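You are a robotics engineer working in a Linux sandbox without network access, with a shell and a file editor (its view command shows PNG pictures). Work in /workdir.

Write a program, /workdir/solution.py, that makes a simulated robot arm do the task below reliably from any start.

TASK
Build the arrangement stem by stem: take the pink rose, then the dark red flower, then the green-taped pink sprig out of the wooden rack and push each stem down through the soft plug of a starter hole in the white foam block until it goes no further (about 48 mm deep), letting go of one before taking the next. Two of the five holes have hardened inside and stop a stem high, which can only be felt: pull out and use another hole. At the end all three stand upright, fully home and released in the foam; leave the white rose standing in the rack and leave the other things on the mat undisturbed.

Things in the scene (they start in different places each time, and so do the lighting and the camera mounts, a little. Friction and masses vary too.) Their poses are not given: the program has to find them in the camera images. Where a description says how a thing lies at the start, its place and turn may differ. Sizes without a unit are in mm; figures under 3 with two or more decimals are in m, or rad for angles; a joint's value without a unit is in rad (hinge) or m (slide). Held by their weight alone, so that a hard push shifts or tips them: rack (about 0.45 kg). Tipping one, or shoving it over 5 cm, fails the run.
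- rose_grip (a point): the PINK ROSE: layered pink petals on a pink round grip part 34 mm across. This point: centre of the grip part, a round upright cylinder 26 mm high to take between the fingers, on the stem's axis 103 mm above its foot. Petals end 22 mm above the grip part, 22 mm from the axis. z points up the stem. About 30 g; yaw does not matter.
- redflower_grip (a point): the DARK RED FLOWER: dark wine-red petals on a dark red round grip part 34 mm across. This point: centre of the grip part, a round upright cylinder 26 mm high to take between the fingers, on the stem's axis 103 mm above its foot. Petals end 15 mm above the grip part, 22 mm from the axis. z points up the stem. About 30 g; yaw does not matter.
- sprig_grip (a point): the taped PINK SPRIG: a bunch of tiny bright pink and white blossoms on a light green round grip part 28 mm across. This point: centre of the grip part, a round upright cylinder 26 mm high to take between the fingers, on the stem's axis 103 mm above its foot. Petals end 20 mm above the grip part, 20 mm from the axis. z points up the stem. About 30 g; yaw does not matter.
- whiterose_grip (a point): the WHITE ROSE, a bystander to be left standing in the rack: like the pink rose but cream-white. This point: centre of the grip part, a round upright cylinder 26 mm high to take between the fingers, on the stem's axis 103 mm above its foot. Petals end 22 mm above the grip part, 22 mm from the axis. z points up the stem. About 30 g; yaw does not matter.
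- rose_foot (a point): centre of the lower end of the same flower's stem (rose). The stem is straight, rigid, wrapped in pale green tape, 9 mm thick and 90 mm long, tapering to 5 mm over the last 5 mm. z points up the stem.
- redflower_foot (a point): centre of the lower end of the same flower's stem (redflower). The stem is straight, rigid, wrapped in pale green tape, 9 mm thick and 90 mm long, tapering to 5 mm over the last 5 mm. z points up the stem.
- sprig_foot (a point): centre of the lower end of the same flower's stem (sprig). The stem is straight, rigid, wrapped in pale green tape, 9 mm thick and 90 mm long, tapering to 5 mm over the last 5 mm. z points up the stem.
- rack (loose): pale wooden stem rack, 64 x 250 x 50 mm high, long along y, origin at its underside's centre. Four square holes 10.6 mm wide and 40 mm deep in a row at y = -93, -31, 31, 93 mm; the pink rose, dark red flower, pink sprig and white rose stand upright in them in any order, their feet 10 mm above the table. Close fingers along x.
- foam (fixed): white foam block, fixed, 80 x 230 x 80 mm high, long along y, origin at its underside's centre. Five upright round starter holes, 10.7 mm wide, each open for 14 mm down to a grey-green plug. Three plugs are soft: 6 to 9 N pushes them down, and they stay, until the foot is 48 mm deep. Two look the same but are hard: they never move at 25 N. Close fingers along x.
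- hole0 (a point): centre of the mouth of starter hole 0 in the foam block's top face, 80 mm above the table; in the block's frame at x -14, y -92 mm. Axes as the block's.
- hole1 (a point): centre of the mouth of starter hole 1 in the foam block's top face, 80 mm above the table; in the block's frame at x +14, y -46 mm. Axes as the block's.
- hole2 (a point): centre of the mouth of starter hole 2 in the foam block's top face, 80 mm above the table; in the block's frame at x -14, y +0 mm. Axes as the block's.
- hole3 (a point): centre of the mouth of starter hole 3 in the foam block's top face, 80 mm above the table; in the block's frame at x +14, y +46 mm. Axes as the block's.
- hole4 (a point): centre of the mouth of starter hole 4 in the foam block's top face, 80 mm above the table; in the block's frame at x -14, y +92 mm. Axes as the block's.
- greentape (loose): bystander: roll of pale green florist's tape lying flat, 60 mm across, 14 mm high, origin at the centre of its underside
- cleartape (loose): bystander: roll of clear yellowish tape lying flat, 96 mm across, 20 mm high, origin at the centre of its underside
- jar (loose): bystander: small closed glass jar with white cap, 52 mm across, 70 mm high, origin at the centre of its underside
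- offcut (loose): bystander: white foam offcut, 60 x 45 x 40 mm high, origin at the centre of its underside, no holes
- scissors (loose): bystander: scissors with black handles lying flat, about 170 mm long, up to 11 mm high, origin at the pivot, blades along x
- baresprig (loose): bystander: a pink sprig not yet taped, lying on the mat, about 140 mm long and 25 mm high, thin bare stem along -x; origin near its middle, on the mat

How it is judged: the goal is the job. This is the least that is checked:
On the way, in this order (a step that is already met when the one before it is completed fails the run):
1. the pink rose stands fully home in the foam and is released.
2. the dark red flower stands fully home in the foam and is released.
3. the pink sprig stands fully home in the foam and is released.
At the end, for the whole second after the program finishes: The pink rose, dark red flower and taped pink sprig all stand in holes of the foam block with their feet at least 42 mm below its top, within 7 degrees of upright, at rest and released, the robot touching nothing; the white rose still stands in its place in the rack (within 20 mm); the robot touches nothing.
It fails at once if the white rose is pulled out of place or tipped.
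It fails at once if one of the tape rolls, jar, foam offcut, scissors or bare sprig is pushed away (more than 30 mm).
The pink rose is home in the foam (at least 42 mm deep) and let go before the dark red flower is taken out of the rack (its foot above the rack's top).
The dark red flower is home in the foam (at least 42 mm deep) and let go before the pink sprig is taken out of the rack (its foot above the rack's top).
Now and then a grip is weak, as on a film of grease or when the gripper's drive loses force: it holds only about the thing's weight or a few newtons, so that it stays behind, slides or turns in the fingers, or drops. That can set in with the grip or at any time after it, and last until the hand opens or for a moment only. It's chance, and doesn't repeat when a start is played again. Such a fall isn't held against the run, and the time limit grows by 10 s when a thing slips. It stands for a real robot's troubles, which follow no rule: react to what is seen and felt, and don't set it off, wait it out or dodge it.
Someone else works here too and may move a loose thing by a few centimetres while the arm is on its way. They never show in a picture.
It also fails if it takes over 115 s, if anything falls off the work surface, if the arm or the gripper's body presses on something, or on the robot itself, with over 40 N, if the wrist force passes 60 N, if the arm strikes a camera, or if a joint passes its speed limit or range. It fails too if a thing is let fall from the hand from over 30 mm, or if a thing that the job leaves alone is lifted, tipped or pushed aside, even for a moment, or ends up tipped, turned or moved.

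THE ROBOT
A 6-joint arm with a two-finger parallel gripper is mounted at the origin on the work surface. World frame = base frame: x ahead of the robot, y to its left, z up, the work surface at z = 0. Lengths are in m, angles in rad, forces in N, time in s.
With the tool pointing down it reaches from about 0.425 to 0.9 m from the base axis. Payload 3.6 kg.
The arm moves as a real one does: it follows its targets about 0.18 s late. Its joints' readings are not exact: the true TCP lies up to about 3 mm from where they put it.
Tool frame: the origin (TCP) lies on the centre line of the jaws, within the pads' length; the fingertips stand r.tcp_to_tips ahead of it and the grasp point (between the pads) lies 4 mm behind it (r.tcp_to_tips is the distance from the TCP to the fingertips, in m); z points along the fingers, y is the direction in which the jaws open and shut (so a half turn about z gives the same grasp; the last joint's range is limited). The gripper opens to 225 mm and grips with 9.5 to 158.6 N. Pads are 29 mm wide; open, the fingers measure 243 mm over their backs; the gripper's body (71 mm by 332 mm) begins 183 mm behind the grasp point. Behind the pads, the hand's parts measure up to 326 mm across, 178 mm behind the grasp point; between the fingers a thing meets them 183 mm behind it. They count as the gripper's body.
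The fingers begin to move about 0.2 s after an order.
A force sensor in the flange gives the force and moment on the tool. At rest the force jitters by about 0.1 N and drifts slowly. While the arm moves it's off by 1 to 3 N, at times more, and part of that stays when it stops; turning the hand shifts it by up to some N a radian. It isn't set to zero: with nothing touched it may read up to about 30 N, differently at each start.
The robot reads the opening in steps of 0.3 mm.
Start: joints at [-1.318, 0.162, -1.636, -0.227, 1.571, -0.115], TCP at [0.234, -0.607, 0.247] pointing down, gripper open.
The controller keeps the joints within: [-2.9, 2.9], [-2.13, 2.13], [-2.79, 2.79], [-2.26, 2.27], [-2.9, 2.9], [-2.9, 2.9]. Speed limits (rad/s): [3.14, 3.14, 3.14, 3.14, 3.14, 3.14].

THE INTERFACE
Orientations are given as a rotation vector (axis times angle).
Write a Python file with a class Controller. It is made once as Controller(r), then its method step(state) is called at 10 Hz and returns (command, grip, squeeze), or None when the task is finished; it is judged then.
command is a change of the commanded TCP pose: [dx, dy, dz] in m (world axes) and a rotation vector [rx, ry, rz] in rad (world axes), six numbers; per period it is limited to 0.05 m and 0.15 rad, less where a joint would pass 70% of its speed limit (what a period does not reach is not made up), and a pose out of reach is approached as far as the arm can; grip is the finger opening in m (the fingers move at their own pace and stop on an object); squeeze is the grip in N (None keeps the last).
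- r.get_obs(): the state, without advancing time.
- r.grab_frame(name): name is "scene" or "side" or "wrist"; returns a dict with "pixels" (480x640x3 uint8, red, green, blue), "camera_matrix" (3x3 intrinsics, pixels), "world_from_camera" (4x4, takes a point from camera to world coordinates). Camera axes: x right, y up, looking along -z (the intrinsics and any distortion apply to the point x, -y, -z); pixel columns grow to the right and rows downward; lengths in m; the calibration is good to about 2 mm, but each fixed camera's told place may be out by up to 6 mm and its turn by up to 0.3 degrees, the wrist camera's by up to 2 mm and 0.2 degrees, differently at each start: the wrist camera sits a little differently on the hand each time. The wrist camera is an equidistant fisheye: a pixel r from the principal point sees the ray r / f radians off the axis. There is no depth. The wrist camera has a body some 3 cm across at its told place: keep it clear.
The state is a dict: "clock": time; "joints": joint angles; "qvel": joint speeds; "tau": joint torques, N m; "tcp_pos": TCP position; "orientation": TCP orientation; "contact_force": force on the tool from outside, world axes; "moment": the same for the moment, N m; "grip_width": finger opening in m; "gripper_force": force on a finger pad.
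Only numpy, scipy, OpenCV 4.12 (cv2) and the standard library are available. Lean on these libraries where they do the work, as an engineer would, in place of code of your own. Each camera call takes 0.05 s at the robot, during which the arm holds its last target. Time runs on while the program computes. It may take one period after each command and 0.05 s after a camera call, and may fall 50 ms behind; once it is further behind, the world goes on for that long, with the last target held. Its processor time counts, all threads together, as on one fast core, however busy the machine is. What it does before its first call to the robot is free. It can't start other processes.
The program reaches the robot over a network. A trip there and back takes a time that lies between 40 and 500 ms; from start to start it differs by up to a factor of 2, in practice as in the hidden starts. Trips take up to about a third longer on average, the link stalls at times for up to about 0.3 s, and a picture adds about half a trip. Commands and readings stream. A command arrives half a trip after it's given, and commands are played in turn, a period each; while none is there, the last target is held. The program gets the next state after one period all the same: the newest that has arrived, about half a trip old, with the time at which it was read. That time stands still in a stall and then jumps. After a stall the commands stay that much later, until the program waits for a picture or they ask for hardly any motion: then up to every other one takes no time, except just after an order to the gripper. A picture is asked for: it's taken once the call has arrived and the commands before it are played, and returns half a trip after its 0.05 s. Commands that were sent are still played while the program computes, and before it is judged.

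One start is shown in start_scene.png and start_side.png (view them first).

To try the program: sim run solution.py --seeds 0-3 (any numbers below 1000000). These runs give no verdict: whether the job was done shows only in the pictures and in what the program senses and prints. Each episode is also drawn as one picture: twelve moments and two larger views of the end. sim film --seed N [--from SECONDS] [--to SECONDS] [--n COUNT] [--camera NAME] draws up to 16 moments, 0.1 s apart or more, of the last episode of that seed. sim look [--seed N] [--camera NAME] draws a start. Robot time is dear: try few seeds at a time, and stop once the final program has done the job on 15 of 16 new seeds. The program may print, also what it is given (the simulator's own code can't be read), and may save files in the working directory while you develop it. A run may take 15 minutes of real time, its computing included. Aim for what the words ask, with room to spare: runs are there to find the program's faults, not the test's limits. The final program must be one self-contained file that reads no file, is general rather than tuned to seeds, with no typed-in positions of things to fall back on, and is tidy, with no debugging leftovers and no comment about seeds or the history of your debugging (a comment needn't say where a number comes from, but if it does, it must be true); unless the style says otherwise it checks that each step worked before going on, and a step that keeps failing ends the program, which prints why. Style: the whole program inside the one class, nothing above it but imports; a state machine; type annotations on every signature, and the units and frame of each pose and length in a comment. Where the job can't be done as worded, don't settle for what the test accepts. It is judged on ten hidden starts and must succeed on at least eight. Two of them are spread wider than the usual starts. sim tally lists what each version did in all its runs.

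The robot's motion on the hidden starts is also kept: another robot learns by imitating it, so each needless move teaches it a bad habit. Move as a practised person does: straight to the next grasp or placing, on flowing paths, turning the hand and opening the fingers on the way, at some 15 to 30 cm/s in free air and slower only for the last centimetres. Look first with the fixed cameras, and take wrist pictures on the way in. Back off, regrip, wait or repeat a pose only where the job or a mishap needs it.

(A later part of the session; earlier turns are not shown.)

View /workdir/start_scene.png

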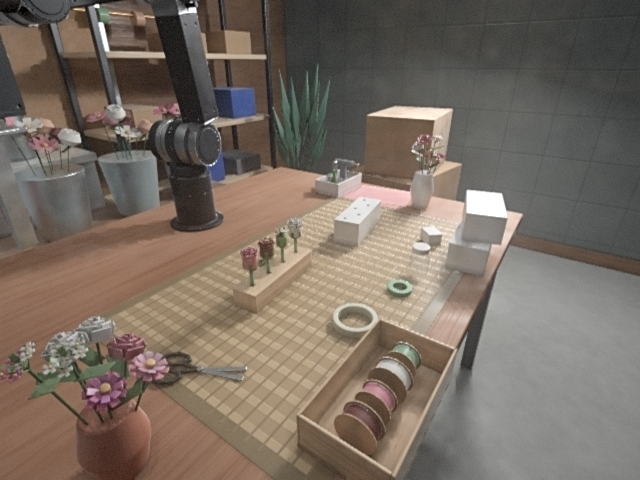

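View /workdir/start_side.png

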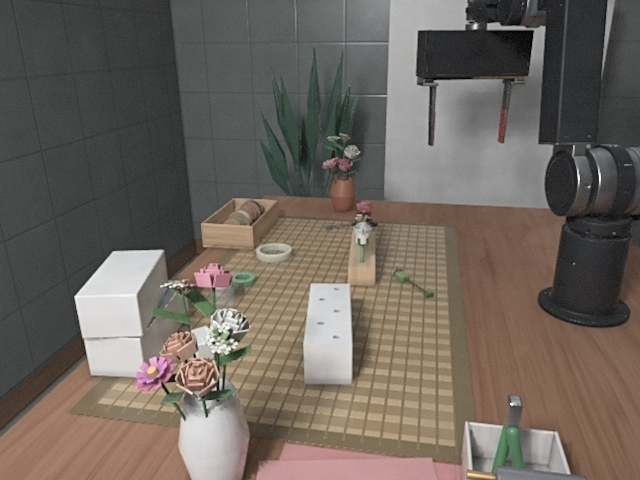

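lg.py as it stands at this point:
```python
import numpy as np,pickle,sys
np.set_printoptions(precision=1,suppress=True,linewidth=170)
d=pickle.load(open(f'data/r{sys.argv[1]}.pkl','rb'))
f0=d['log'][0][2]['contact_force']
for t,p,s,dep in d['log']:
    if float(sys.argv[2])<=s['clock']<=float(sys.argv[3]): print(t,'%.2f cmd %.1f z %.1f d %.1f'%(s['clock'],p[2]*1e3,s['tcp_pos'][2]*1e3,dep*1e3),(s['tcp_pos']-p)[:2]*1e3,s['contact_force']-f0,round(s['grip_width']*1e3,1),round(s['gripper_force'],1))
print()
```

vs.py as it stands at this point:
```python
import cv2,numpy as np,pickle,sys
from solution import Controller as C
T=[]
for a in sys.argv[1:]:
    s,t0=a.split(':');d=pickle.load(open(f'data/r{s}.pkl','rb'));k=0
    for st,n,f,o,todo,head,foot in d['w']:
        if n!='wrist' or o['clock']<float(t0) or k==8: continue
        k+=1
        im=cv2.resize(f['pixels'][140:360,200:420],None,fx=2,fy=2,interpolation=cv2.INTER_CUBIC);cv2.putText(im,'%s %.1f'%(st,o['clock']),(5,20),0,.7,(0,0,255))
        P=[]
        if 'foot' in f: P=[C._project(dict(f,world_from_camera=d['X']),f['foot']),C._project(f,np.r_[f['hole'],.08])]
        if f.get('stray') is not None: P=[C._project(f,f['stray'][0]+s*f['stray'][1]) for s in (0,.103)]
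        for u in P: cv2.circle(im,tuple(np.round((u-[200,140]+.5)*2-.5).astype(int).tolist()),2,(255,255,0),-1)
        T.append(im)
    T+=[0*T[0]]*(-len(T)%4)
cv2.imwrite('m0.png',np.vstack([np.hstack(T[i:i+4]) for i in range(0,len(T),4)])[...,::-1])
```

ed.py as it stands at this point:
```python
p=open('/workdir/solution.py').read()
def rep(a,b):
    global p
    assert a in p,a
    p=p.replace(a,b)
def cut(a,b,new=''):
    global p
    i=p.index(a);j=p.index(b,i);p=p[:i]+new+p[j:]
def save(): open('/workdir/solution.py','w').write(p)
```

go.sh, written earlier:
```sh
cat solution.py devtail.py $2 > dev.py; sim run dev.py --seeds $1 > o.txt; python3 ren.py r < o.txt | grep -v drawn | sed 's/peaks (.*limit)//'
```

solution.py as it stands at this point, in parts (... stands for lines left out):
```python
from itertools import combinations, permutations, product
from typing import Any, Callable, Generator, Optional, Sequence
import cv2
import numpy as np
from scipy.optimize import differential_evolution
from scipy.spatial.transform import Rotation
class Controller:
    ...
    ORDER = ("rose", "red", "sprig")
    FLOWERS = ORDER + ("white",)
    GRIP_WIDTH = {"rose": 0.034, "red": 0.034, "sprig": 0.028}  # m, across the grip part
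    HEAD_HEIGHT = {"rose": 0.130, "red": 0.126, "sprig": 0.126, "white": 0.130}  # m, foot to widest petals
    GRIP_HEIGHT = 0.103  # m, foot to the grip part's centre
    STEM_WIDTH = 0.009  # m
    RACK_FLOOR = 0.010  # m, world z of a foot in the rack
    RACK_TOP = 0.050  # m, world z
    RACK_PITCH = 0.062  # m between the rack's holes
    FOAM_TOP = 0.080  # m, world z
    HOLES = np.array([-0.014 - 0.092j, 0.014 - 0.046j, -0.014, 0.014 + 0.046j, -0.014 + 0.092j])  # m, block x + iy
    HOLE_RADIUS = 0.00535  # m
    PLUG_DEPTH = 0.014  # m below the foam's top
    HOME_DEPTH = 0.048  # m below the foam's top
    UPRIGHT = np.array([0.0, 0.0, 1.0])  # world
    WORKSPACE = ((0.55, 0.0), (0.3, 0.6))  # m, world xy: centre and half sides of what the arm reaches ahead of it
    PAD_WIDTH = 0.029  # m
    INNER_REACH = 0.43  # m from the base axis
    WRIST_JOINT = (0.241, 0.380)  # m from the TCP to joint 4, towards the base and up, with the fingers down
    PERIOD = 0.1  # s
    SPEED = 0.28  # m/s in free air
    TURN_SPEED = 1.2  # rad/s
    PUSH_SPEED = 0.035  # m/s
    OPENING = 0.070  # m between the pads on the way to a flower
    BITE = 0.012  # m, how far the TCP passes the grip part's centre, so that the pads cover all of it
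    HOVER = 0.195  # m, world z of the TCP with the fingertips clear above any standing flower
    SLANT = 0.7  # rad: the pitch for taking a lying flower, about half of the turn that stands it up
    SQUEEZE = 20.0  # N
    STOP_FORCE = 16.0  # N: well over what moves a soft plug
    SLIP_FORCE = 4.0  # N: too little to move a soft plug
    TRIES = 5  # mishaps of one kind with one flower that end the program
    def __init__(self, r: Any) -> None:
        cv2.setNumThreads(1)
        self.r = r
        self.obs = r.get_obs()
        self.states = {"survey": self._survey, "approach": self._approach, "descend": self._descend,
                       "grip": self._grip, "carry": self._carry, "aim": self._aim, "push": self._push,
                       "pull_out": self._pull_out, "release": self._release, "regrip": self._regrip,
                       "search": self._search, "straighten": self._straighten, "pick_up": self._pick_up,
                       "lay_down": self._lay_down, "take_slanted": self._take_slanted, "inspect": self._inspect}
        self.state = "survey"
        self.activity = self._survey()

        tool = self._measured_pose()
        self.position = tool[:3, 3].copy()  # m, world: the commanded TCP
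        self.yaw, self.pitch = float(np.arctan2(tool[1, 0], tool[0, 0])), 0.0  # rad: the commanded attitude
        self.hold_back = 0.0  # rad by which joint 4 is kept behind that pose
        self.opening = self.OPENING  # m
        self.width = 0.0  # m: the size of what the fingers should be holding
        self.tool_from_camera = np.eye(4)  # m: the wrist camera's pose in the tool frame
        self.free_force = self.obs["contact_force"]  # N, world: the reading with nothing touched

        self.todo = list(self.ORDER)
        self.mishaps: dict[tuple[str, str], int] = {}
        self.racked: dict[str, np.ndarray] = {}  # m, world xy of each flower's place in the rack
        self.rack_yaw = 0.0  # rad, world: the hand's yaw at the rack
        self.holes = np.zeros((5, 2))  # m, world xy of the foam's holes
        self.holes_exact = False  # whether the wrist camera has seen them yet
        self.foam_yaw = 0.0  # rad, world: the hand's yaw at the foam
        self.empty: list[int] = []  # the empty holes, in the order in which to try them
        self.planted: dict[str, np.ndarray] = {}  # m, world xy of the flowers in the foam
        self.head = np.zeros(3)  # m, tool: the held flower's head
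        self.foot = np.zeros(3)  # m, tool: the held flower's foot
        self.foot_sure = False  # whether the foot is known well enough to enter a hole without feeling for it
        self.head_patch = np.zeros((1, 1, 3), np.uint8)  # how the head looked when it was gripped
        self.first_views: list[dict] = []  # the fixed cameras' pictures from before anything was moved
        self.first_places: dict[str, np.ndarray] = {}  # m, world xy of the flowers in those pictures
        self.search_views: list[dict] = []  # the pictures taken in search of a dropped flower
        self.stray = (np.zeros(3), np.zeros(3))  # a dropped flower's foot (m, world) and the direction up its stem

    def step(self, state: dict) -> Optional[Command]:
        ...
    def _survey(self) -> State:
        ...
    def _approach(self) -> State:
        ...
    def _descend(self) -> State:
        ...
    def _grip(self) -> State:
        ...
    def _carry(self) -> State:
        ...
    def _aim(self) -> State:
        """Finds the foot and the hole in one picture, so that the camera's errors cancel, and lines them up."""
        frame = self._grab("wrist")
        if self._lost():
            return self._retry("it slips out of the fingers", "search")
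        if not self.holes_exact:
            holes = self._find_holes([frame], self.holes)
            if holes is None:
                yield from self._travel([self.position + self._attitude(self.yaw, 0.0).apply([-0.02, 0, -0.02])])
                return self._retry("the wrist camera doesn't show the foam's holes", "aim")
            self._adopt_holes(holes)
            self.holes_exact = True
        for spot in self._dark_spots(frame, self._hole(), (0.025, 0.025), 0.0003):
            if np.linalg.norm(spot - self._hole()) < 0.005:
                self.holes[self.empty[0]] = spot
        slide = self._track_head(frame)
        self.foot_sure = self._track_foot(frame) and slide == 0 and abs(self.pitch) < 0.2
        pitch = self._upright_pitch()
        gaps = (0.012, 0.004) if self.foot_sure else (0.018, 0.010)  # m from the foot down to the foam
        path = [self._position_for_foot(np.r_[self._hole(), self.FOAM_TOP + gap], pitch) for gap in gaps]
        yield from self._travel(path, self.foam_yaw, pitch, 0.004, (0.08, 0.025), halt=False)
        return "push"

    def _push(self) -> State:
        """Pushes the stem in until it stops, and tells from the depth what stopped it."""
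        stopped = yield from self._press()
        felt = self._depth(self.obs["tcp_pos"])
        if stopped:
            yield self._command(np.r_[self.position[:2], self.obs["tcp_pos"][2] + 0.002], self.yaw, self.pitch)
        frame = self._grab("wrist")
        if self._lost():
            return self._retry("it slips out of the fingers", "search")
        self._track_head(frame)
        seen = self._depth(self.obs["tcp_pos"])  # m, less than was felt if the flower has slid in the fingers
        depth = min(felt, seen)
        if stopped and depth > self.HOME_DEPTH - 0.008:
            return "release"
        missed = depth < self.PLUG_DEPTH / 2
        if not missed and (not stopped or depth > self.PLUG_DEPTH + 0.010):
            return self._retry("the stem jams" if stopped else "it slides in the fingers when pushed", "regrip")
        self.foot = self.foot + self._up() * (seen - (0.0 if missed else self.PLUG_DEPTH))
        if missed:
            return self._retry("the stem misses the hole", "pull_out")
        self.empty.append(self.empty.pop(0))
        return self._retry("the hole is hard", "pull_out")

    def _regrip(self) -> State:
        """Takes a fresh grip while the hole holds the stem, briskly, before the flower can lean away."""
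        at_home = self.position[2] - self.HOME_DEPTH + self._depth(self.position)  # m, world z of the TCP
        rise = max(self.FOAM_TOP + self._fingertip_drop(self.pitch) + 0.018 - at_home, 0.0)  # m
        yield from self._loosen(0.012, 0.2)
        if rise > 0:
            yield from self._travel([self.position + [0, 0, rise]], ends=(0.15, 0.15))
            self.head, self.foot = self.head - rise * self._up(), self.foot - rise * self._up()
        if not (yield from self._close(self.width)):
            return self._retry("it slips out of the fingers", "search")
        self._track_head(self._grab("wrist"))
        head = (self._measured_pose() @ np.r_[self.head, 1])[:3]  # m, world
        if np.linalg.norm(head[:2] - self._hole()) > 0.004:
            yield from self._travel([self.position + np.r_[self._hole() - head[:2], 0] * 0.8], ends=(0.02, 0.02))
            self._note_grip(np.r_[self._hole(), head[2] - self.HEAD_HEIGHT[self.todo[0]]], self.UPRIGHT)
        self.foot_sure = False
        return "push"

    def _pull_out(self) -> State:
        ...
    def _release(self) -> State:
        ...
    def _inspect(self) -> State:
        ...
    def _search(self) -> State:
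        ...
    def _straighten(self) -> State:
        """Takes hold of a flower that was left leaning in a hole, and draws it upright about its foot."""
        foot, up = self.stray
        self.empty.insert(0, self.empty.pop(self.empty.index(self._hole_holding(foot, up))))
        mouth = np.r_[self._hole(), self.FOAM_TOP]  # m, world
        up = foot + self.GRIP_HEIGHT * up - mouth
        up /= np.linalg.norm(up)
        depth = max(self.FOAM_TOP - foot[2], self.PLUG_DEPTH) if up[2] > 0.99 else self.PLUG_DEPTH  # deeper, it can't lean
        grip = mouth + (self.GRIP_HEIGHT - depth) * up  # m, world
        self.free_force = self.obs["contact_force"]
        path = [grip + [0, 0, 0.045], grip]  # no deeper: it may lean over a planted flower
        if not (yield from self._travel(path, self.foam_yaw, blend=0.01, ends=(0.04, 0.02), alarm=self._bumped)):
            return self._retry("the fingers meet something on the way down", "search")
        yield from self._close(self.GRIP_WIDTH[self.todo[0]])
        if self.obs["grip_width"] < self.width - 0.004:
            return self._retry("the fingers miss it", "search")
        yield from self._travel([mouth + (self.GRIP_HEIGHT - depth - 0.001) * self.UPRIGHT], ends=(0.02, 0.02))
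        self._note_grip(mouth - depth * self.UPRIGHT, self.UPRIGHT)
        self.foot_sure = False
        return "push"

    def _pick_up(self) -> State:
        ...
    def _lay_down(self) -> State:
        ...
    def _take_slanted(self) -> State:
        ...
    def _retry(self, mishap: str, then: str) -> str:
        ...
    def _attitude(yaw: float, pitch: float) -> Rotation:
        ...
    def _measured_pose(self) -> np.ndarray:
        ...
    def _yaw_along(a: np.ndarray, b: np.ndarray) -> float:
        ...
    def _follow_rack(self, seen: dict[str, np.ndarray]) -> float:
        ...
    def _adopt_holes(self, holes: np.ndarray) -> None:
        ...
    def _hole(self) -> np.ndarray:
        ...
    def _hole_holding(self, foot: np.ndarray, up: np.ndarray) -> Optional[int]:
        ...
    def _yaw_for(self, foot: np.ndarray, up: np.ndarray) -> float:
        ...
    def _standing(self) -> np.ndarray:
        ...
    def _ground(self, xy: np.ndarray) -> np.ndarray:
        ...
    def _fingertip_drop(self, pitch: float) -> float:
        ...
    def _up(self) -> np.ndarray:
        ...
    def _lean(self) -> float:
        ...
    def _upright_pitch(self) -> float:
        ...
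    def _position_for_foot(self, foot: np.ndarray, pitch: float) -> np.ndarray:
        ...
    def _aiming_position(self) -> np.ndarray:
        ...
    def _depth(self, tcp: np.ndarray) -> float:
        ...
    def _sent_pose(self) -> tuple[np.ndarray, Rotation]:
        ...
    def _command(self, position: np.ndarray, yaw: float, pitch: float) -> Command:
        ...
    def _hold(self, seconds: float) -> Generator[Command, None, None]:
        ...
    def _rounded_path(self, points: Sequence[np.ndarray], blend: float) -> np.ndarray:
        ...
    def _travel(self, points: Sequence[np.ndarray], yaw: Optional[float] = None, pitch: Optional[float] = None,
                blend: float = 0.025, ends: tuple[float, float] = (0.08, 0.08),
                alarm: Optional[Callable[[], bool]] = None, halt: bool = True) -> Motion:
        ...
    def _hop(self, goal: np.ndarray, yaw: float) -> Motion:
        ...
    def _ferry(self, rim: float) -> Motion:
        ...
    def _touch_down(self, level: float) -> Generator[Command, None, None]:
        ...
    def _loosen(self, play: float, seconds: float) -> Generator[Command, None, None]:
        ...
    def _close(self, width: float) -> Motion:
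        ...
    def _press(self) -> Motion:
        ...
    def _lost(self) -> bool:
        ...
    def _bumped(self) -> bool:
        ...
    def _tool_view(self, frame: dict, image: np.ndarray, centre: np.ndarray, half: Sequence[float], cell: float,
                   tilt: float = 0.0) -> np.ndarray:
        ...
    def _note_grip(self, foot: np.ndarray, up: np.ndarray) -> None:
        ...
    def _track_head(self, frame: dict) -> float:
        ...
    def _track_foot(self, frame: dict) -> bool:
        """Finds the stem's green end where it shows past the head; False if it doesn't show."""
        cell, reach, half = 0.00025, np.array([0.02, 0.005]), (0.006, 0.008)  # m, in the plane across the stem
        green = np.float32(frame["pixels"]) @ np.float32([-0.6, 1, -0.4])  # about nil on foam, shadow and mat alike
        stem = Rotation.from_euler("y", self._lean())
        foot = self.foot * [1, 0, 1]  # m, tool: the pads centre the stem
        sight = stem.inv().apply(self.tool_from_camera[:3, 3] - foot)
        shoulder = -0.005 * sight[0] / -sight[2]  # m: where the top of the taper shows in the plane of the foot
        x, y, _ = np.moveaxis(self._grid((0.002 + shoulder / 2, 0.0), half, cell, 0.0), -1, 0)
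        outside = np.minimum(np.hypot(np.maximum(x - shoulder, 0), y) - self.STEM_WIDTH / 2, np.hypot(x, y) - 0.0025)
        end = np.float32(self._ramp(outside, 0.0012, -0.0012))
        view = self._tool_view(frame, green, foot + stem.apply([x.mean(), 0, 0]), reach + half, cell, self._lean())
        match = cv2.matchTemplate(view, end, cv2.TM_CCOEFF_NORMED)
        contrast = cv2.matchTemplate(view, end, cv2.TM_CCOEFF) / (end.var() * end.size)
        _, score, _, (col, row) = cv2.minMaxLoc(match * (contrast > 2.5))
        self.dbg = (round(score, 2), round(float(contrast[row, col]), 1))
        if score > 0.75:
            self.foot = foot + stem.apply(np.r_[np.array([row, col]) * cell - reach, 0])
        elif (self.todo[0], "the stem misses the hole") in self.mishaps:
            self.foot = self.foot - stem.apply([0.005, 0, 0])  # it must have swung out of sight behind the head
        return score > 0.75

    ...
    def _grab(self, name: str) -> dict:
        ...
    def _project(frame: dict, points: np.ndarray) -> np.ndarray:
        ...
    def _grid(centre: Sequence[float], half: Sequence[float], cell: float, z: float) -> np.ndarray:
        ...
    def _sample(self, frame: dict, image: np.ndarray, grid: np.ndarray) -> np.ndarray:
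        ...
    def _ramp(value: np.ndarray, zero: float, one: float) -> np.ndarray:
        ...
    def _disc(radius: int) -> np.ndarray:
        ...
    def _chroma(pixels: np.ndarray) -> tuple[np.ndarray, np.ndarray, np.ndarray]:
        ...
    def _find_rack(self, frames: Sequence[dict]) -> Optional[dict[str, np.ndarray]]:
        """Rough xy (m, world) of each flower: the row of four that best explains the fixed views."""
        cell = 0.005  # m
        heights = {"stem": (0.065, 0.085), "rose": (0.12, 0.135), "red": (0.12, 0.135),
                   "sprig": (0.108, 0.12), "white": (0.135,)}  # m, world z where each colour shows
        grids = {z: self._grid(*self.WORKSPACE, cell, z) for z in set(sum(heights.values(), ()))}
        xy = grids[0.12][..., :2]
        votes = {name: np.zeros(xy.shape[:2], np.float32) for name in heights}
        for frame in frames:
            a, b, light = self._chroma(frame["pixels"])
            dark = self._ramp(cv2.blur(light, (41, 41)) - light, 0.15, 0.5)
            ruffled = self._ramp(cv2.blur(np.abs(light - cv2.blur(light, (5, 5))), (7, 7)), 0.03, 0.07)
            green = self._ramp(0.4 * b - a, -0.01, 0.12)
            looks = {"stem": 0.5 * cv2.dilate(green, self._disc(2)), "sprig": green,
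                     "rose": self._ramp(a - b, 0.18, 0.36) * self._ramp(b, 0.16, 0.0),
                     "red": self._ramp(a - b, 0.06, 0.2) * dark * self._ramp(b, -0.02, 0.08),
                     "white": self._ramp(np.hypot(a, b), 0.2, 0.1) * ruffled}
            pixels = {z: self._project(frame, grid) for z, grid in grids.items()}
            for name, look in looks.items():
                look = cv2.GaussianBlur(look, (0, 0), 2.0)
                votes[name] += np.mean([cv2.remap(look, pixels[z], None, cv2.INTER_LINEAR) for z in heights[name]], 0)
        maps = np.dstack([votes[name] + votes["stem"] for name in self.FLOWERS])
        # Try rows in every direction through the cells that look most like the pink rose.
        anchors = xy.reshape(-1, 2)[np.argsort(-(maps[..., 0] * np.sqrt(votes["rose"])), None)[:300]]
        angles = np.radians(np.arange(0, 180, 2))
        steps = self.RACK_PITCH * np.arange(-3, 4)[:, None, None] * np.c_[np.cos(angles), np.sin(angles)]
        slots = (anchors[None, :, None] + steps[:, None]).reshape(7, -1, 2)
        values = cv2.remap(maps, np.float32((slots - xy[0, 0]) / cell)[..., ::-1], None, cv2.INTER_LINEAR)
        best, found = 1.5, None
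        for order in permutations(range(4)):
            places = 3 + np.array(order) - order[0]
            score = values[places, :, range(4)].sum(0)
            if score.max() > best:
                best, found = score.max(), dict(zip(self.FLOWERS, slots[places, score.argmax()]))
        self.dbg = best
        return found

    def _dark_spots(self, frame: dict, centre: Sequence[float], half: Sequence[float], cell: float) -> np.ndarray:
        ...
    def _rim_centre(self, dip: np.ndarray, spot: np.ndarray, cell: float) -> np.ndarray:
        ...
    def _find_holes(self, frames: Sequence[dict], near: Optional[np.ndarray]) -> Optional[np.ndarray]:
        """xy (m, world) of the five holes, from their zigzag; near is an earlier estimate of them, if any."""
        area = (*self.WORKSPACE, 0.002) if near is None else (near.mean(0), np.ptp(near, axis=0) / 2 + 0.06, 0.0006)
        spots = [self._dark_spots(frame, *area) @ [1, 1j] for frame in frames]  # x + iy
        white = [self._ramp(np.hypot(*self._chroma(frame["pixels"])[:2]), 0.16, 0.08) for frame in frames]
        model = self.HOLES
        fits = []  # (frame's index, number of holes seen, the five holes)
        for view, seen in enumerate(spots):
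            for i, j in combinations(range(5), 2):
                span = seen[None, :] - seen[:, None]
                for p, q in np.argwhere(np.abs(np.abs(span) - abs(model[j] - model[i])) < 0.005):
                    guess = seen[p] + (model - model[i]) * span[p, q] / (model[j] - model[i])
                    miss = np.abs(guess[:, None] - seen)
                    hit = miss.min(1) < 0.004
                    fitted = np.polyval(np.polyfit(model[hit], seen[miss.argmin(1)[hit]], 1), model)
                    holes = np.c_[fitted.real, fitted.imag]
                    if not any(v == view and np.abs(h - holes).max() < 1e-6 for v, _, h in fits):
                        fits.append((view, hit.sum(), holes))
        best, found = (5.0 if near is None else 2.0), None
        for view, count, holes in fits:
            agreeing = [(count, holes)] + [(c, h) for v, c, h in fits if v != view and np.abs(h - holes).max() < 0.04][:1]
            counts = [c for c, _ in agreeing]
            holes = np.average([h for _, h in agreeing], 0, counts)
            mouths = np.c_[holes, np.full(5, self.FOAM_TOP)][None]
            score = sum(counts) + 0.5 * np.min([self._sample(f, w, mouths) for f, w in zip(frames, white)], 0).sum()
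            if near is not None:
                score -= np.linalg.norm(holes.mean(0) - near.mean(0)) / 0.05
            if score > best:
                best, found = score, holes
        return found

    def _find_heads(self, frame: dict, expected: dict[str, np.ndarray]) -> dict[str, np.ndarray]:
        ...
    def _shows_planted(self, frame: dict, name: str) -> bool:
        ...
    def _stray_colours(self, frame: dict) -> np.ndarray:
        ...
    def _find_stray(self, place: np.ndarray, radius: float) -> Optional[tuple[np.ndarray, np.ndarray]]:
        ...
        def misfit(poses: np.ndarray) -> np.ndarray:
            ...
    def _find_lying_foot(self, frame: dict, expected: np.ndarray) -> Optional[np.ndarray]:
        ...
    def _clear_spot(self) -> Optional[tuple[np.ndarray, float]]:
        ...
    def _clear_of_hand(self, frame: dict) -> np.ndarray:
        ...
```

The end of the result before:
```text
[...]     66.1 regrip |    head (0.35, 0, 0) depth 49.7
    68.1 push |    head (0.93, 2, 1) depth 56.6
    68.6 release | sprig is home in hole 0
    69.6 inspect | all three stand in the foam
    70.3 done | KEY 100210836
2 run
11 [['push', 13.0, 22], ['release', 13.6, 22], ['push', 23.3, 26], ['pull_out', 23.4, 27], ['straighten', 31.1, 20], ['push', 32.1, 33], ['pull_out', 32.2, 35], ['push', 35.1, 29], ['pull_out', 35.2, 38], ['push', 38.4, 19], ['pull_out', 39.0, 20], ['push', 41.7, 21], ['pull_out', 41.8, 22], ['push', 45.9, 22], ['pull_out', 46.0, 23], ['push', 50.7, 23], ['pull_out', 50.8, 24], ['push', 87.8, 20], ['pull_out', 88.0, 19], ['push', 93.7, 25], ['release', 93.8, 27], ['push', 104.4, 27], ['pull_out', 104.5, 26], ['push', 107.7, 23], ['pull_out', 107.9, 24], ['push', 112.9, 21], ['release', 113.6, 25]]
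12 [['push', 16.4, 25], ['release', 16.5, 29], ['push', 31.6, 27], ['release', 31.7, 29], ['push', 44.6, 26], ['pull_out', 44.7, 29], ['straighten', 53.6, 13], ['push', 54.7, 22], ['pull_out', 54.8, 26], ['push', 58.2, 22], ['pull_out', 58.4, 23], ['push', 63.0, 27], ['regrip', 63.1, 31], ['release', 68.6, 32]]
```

```bash
cd /workdir; python3 lg.py 12 11 16.6 | awk 'NR%2';python3 lg.py 11 29.5 32.3; python3 vs.py 11:28.5 12:50
```

View /workdir/m0.png

```text
regrip 11.07 cmd 157.3 z 157.7 d 13.6 [-0.4 -0.5] [-0.   2.   0.4] 33.5 20.0
regrip 11.78 cmd 157.3 z 157.5 d 13.8 [-0.3 -0.7] [-0.2  1.6  0.5] 33.5 20.0
regrip 11.97 cmd 157.3 z 157.5 d 13.8 [-0.3 -0.7] [-0.2  1.8  0.7] 33.5 20.0
regrip 12.18 cmd 157.3 z 157.5 d 13.8 [-0.3 -0.7] [-0.5  0.7  0.6] 44.9 0.0
push 12.38 cmd 153.8 z 157.5 d 13.8 [-0.3 -0.7] [-0.6  0.7  0.4] 33.5 20.0
push 13.06 cmd 151.3 z 157.4 d 13.8 [-0.4 -0.7] [-0.5  0.9  0.4] 33.5 17.5
push 13.27 cmd 149.8 z 156.2 d 15.1 [-0.3 -0.6] [-0.7  0.9  2.5] 33.5 17.5
push 13.46 cmd 146.1 z 152.5 d 18.8 [-0.4 -0.7] [-0.4  1.   1.6] 33.5 17.5
push 13.67 cmd 144.6 z 151.0 d 20.3 [-0.4 -0.7] [-0.9  0.7  2.5] 33.5 17.5
push 13.86 cmd 143.5 z 148.4 d 22.8 [-0.  -0.5] [-1.3  1.3  7.9] 33.2 20.0
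push 14.07 cmd 136.5 z 146.1 d 25.2 [ 0.  -0.5] [-1.2  1.2  6.9] 33.2 20.0
push 14.26 cmd 129.5 z 144.6 d 26.7 [ 0.  -0.5] [-1.4  1.   6.9] 33.2 20.0
push 14.46 cmd 122.5 z 141.0 d 30.3 [ 0.2 -0.4] [-1.2  1.1  7.5] 33.2 20.0
push 14.66 cmd 119.9 z 134.4 d 36.9 [ 0.2 -0.4] [-1.6  1.8  7.4] 33.2 20.0
push 14.86 cmd 119.9 z 127.4 d 43.9 [ 0.2 -0.4] [-1.9  1.1  7.9] 33.2 20.0
push 15.07 cmd 117.3 z 121.7 d 49.5 [ 0.  -0.5] [-1.1  0.6  6.4] 33.2 20.0
push 15.26 cmd 116.3 z 120.7 d 50.6 [ 0.  -0.5] [-1.4  1.1  6.5] 33.2 20.0
push 15.47 cmd 114.9 z 119.6 d 51.7 [ 0.1 -0.4] [-1.4  1.5  7. ] 33.2 20.0
push 15.67 cmd 112.8 z 117.5 d 53.8 [ 0.  -0.5] [-1.7  1.   7.2] 33.2 20.0
push 15.86 cmd 111.7 z 116.4 d 54.9 [ 0.1 -0.5] [-1.8  1.   6.8] 33.2 20.0
push 16.06 cmd 110.0 z 114.7 d 56.6 [ 0.1 -0.5] [-2.2  0.5  9.4] 33.2 20.0
push 16.26 cmd 109.5 z 114.2 d 57.1 [0.9 0.1] [-7.9  0.7 21.7] 33.2 20.0
release 16.47 cmd 116.0 z 113.7 d 57.6 [1.7 0.5] [-8.4  0.3 28.2] 33.5 20.0
straighten 29.55 cmd 174.5 z 222.1 d -52.0 [-0.3  0.7] [-1.5  0.4  2.3] 70.1 0.0
straighten 29.65 cmd 168.8 z 211.0 d -40.9 [-0.2  0.3] [-1.   1.3  1.1] 70.1 0.0
straighten 29.75 cmd 165.0 z 197.6 d -27.5 [-0.4  0. ] [-1.3  1.   0.2] 70.1 0.0
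straighten 29.85 cmd 162.8 z 185.5 d -15.4 [-0.7 -0.1] [-0.3  1.3  0.9] 70.1 0.0
straighten 29.95 cmd 162.8 z 176.5 d -6.4 [-0.8 -0.1] [-1.4  0.8  0.5] 70.1 0.0
straighten 30.05 cmd 162.8 z 170.4 d -0.3 [-0.7 -0.1] [-1.5  0.1  0.8] 70.1 0.0
straighten 30.15 cmd 162.8 z 166.3 d 3.7 [-0.6 -0.1] [-1.8  0.4  0.2] 70.1 0.0
straighten 30.25 cmd 162.8 z 164.2 d 5.9 [-0.6 -0.1] [-1.4  0.5  0.2] 70.1 0.0
straighten 30.35 cmd 162.8 z 163.5 d 6.6 [-0.5 -0.1] [-1.7 -0.1  1.2] 66.2 0.0
straighten 30.45 cmd 162.8 z 163.2 d 6.9 [-0.5 -0.1] [-1.5  0.1  1.4] 54.3 0.0
straighten 30.55 cmd 162.8 z 163.1 d 7.0 [-0.5 -0.3] [-1.4  0.2  1.4] 41.0 0.1
straighten 30.65 cmd 163.1 z 163.1 d 7.0 [-2.1 -1.4] [-1.   0.6  1. ] 36.0 19.2
straighten 30.75 cmd 163.6 z 163.1 d 7.0 [-4.8 -3. ] [-1.   0.5  0.9] 36.0 19.2
straighten 30.85 cmd 164.3 z 163.1 d 7.0 [-8.8 -5.2] [-1.1  0.5  1.6] 36.0 19.2
straighten 30.95 cmd 165.4 z 162.4 d 7.7 [-14.6  -8.7] [-1.  -0.5  3.6] 36.0 19.6
straighten 31.05 cmd 166.5 z 161.1 d 9.0 [-20.2 -12.7] [-8.6 -4.1 16.3] 36.0 20.1
straighten 31.15 cmd 167.2 z 161.8 d 8.3 [-20.7 -14.6] [-12.8  -2.7  14.6] 35.7 18.7
straighten 31.25 cmd 167.7 z 163.4 d 6.6 [-17.4 -14.7] [-8. -2. 11.] 35.2 19.0
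straighten 31.34 cmd 168.0 z 164.9 d 5.2 [-13.2 -13.1] [-7.2 -2.2 11.3] 34.3 19.2
push 31.45 cmd 164.5 z 166.2 d 15.1 [ -7.2 -10.1] [-5.2 -1.5  8.9] 33.8 19.7
push 31.81 cmd 163.6 z 167.4 d 13.9 [ 1.6 -5. ] [-6.4 -1.3  8.6] 33.5 20.1
push 31.91 cmd 163.3 z 167.4 d 13.9 [ 1.9 -4.8] [-6.5 -1.6  9.5] 33.5 20.1
push 32.01 cmd 162.9 z 167.0 d 14.3 [ 1.9 -4.9] [-5.2 -3.5 22.5] 33.5 20.1
push 32.11 cmd 168.7 z 166.7 d 14.6 [ 2.  -5.1] [-6.5 -4.7 32. ] 33.5 20.2
pull_out 32.21 cmd 170.7 z 166.4 d 14.2 [ 2.  -5.5] [-5.1 -5.3 34.1] 33.5 20.2
```

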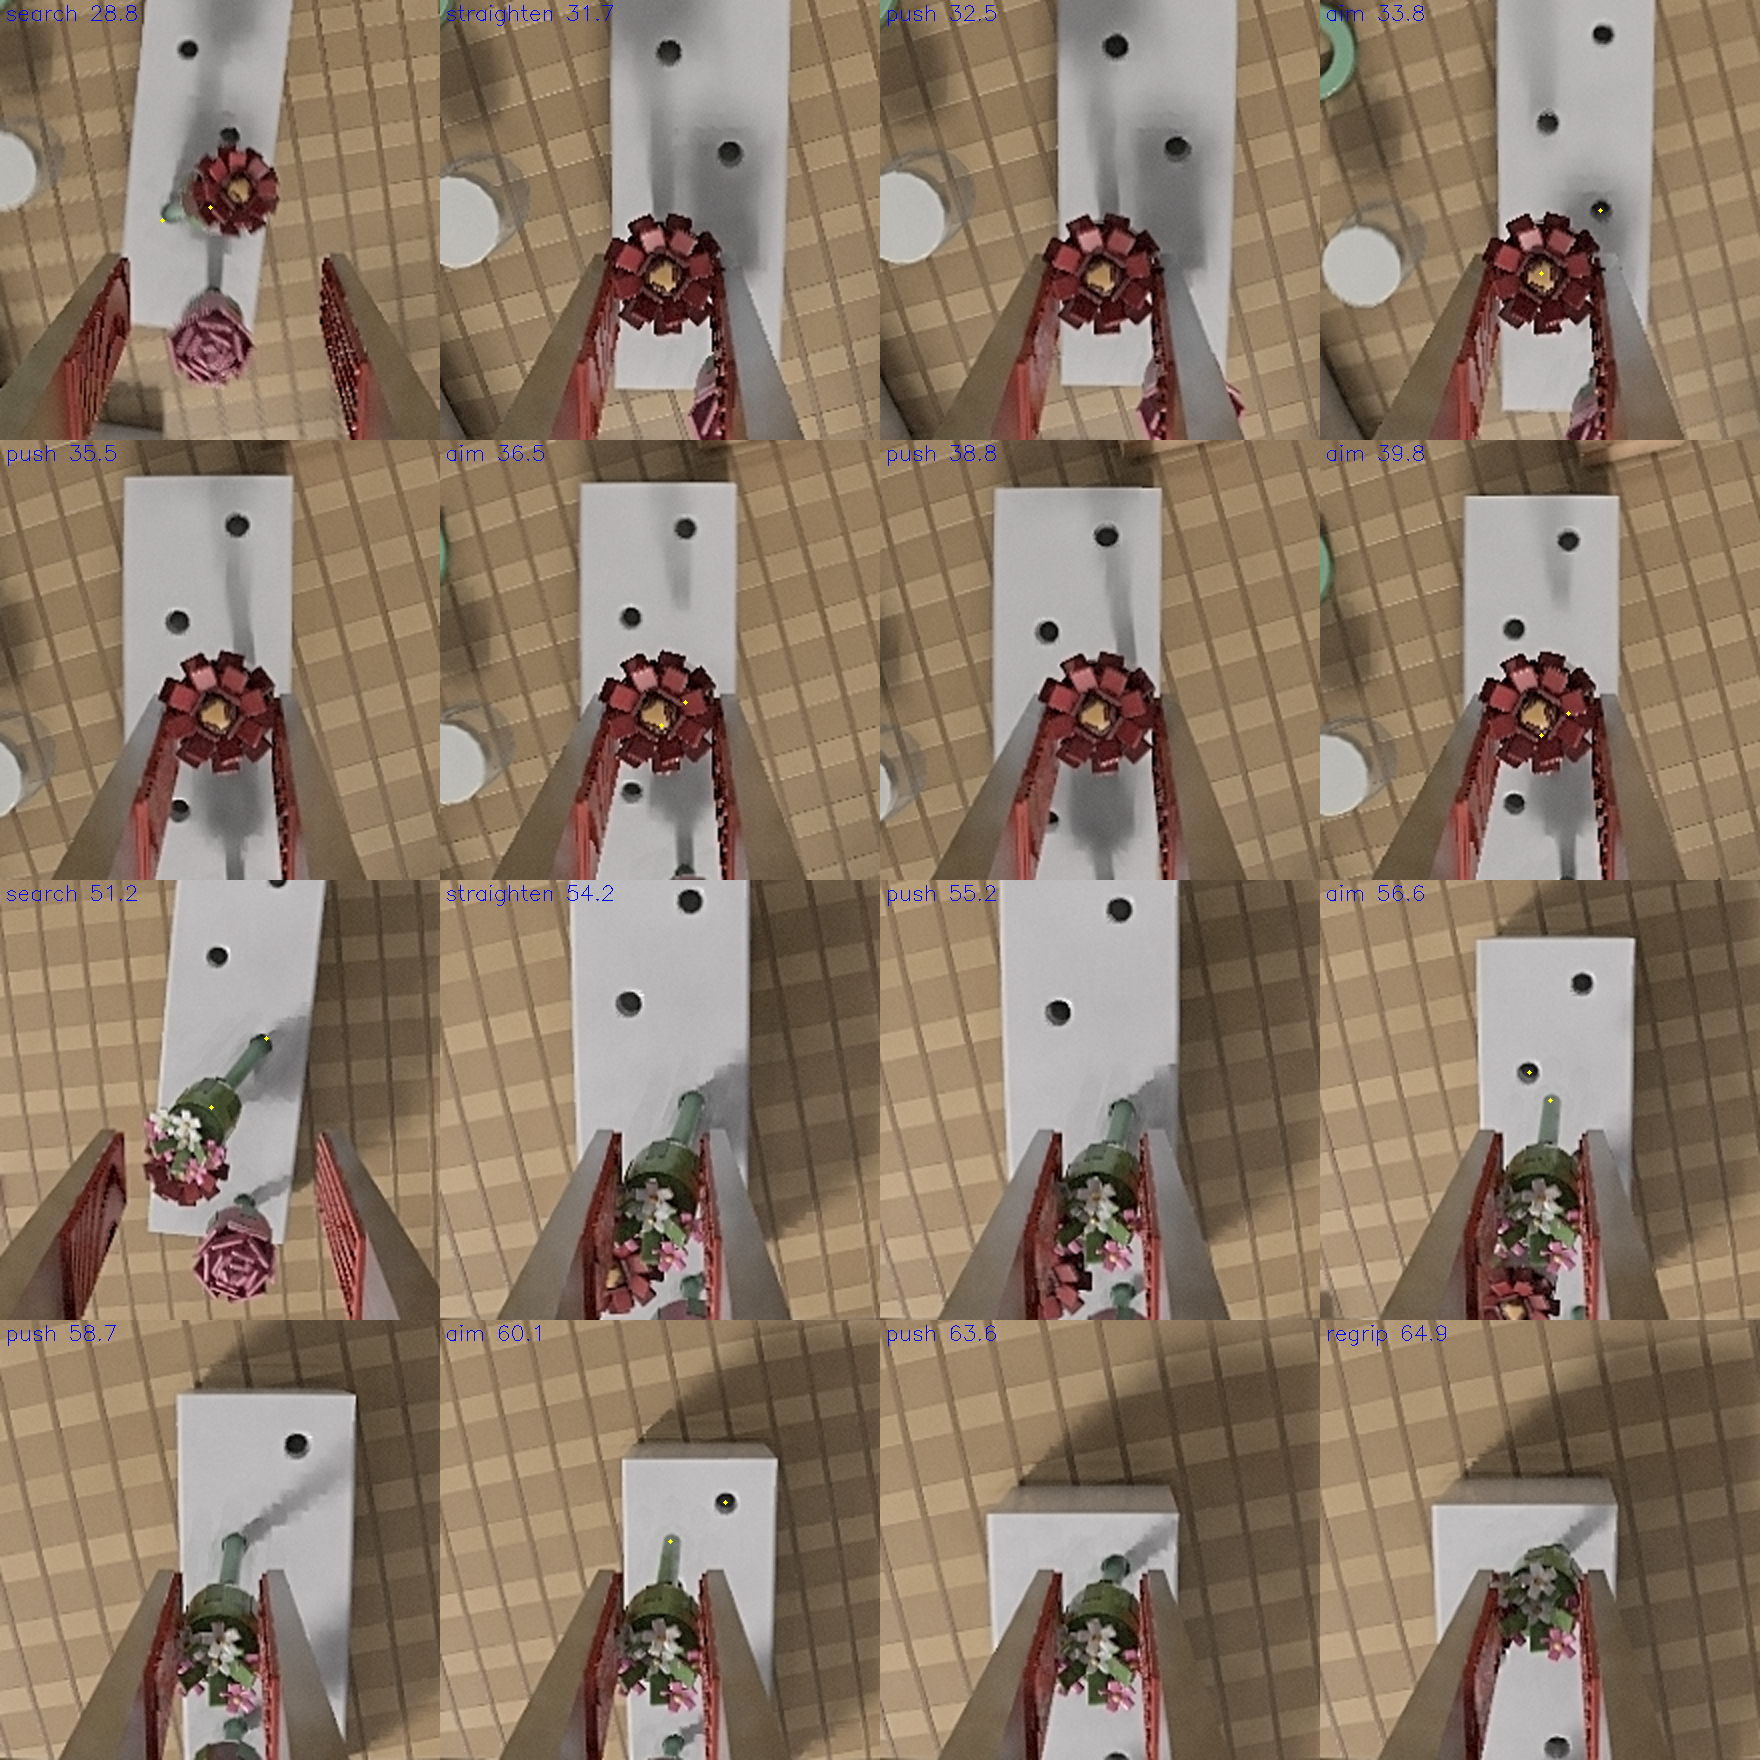

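```bash
cd /workdir; cat > e6.py <<'E'
from ed import *
cut("        head = (self._measured_pose() @ np.r_[self.head, 1])","        self.foot_sure = False\n        return \"push\"\n\n    def _pull_out",'''        pitch = self._upright_pitch()
        if pitch != self.pitch:
            foot = np.r_[self._hole(), self.FOAM_TOP - self._depth(self.position)]  # m, world
            yield from self._travel([self._position_for_foot(foot, pitch)], pitch=pitch, ends=(0.02, 0.02))
''')
rep("        if not (yield from self._travel(path, self.foam_yaw, blend=0.01, ends=(0.04, 0.02), alarm=self._bumped)):",
"        pitch = float(np.arctan2(*self._attitude(self.foam_yaw, 0.0).inv().apply(-up)[[0, 2]]))  # fingers along the stem\n        if not (yield from self._travel(path, self.foam_yaw, pitch, 0.01, (0.04, 0.02), self._bumped)):")
rep("* self.UPRIGHT], ends=(0.02, 0.02))\n","* self.UPRIGHT], pitch=0.0, ends=(0.01, 0.01))\n        yield from self._hold(0.2)\n")
rep("        if score > 0.75:\n","        found = score > 0.85\n        if found:\n")
rep("        return score > 0.75","        return found")
rep('elif (self.todo[0], "the stem misses the hole") in self.mishaps:','elif self.missed:')
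rep("        missed = depth < self.PLUG_DEPTH / 2\n        if not missed and","        if not self.missed and")
rep("        depth = min(felt, seen)\n","        depth = min(felt, seen)\n        self.missed = depth < self.PLUG_DEPTH / 2\n")
rep("0.0 if missed else","0.0 if self.missed else")
rep("        if missed:","        if self.missed:")
rep("        self.head_patch = np.zeros","        self.missed = False  # whether the last push landed beside its hole\n        self.head_patch = np.zeros")
save()
E
python3 e6.py; bash go.sh 11-12 inj_b.py | grep -A60 LEAVE | grep -v "^ *head" | head -70; grep -A1 "^seed.*ran\|stopped" o.txt
```

```text
    23.4 pull_out | LEAVE
       foot (0.72, 3.8) [-1.5  0.2 90.3]
    24.7 aim | trying again with red: it slips out of the fingers
    25.6 search |    stray (np.float64(-0.36), array([661.8, 168.7, 166.7]), array([ 2.1,  6.9, 99.7]))
       stray (np.float64(-0.46), array([660.8, 168.9, 165.9]), array([ 2.1,  3.5, 99.9]))
    28.5 straighten | 31.1 push |    head (0.92, 2, 0) depth 19.0
    trying again with red: the hole is hard
    32.3 pull_out |    head (0.92, -2, -1) depth -35.5
       foot (0.97, 8.5) [-0.6  1.5 96.3]
    33.6 aim | 34.6 push |    head (0.91, 0, -1) depth 14.0
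    trying again with red: the hole is hard
    35.7 pull_out |    head (0.92, -2, -1) depth -38.5
       foot (0.97, 8.3) [-0.6  1.5 96.3]
    36.9 aim | 37.8 push |    head (0.94, 0, -1) depth 48.0
    40.4 release | red is home in hole 1
    41.2 approach | heads 0.75 [-0.8  1.2]
    42.7 descend | 43.8 grip | 44.5 carry |    head (0.82, 0, 0) depth -36.7
       foot (0.97, 8.8) [-1.5  0.  91.4]
    46.5 aim | 47.5 push |    head (0.89, 0, 0) depth 13.8
    trying again with sprig: it slides in the fingers when pushed
    48.5 regrip |    head (0.88, 0, 0) depth 13.8
    49.6 push |    head (0.86, 0, -1) depth 49.1
    51.8 release | sprig is home in hole 0
    52.5 inspect | all three stand in the foam
    53.2 done | KEY 100469911
seed 12: ran (67.08 s, 2.26 s of it while the program computed)
  : {'wrist_N': 33.89, 'joint_speed': 0.42}
  printed:
    0.0 approach | heads 0.96 [-9.6  2. ]
    3.2 descend | 4.5 grip | 5.3 carry |    head (0.73, 2, 1) depth -41.3
       foot (0.97, 7.1) [-2.  -1.3 91.2]
    8.9 aim | 10.0 push |    head (0.72, 2, 2) depth 13.7
    trying again with rose: it slides in the fingers when pushed
    11.1 regrip |    head (0.71, 2, -1) depth 14.0
    12.4 push |    head (0.69, 0, -3) depth 49.4
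    15.0 release | rose is home in hole 4
    16.0 approach | heads 0.86 [1.1 0.5]
    18.8 descend | 20.0 grip | 20.8 carry |    head (0.54, 2, 1) depth -38.8
       foot (0.96, 7.0) [-2.3 -0.5 91.5]
    24.2 aim | 25.3 push |    head (0.5, 0, 1) depth 13.8
    trying again with red: it slides in the fingers when pushed
    26.4 regrip |    head (0.54, 0, -3) depth 13.8
    27.7 push |    head (0.52, 0, -3) depth 49.3
    30.3 release | red is home in hole 3
    31.3 approach | heads 0.79 [ 2.9 -1.1]
    33.6 descend | 35.0 grip | 35.8 carry |    head (0.54, -2, -1) depth -38.5
       foot (0.96, 6.1) [-0.6 -2.  91.4]
    38.7 aim | 39.8 push |    head (0.53, -2, -1) depth 13.7
    trying again with sprig: it slides in the fingers when pushed
    40.9 regrip |    head (0.52, 2, -3) depth 13.8
    42.2 push |    head (0.48, 0, -5) depth 15.4
    trying again with sprig: the hole is hard
    43.3 pull_out | LEAVE
       foot (-0.0, 0.1) [-0.6 -2.  90. ]
    44.8 aim | trying again with sprig: it slips out of the fingers
    45.8 search |    stray (np.float64(-0.4), array([447.3, 257.4, 163. ]), array([25.7, 16.4, 95.2]))
       stray (np.float64(-0.46), array([447.5, 256.2, 163.2]), array([26.9, 15.6, 95.1]))
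    49.3 straighten | 52.8 push |    head (0.96, 0, 0) depth 14.4
    trying again with sprig: the hole is hard
    53.9 pull_out |    head (0.86, -2, -1) depth -37.8
       foot (0.96, 7.3) [  0.5   3.5 104.1]
    55.3 aim | 56.4 push |    head (0.88, 2, 1) depth 14.5
    trying again with sprig: the hole is hard
    57.7 pull_out |    head (0.85, 0, 0) depth -35.8
       foot (0.96, 8.0) [  0.7   5.  103.6]
    59.2 aim | 60.3 push |    head (0.85, 4, 1) depth 48.8
    62.8 release | sprig is home in hole 0
    63.9 inspect | all three stand in the foam
    64.5 done | KEY 100210836
2 run
seed 11: ran (55.43 s, 2.32 s of it while the program computed)
  peaks (forces smoothed over 0.04 s; joint_speed as a share of its limit): {'wrist_N': 32.24, 'joint_speed': 0.27}
--
seed 12: ran (67.08 s, 2.26 s of it while the program computed)
  peaks (forces smoothed over 0.04 s; joint_speed as a share of its limit): {'wrist_N': 33.89, 'joint_speed': 0.42}
```

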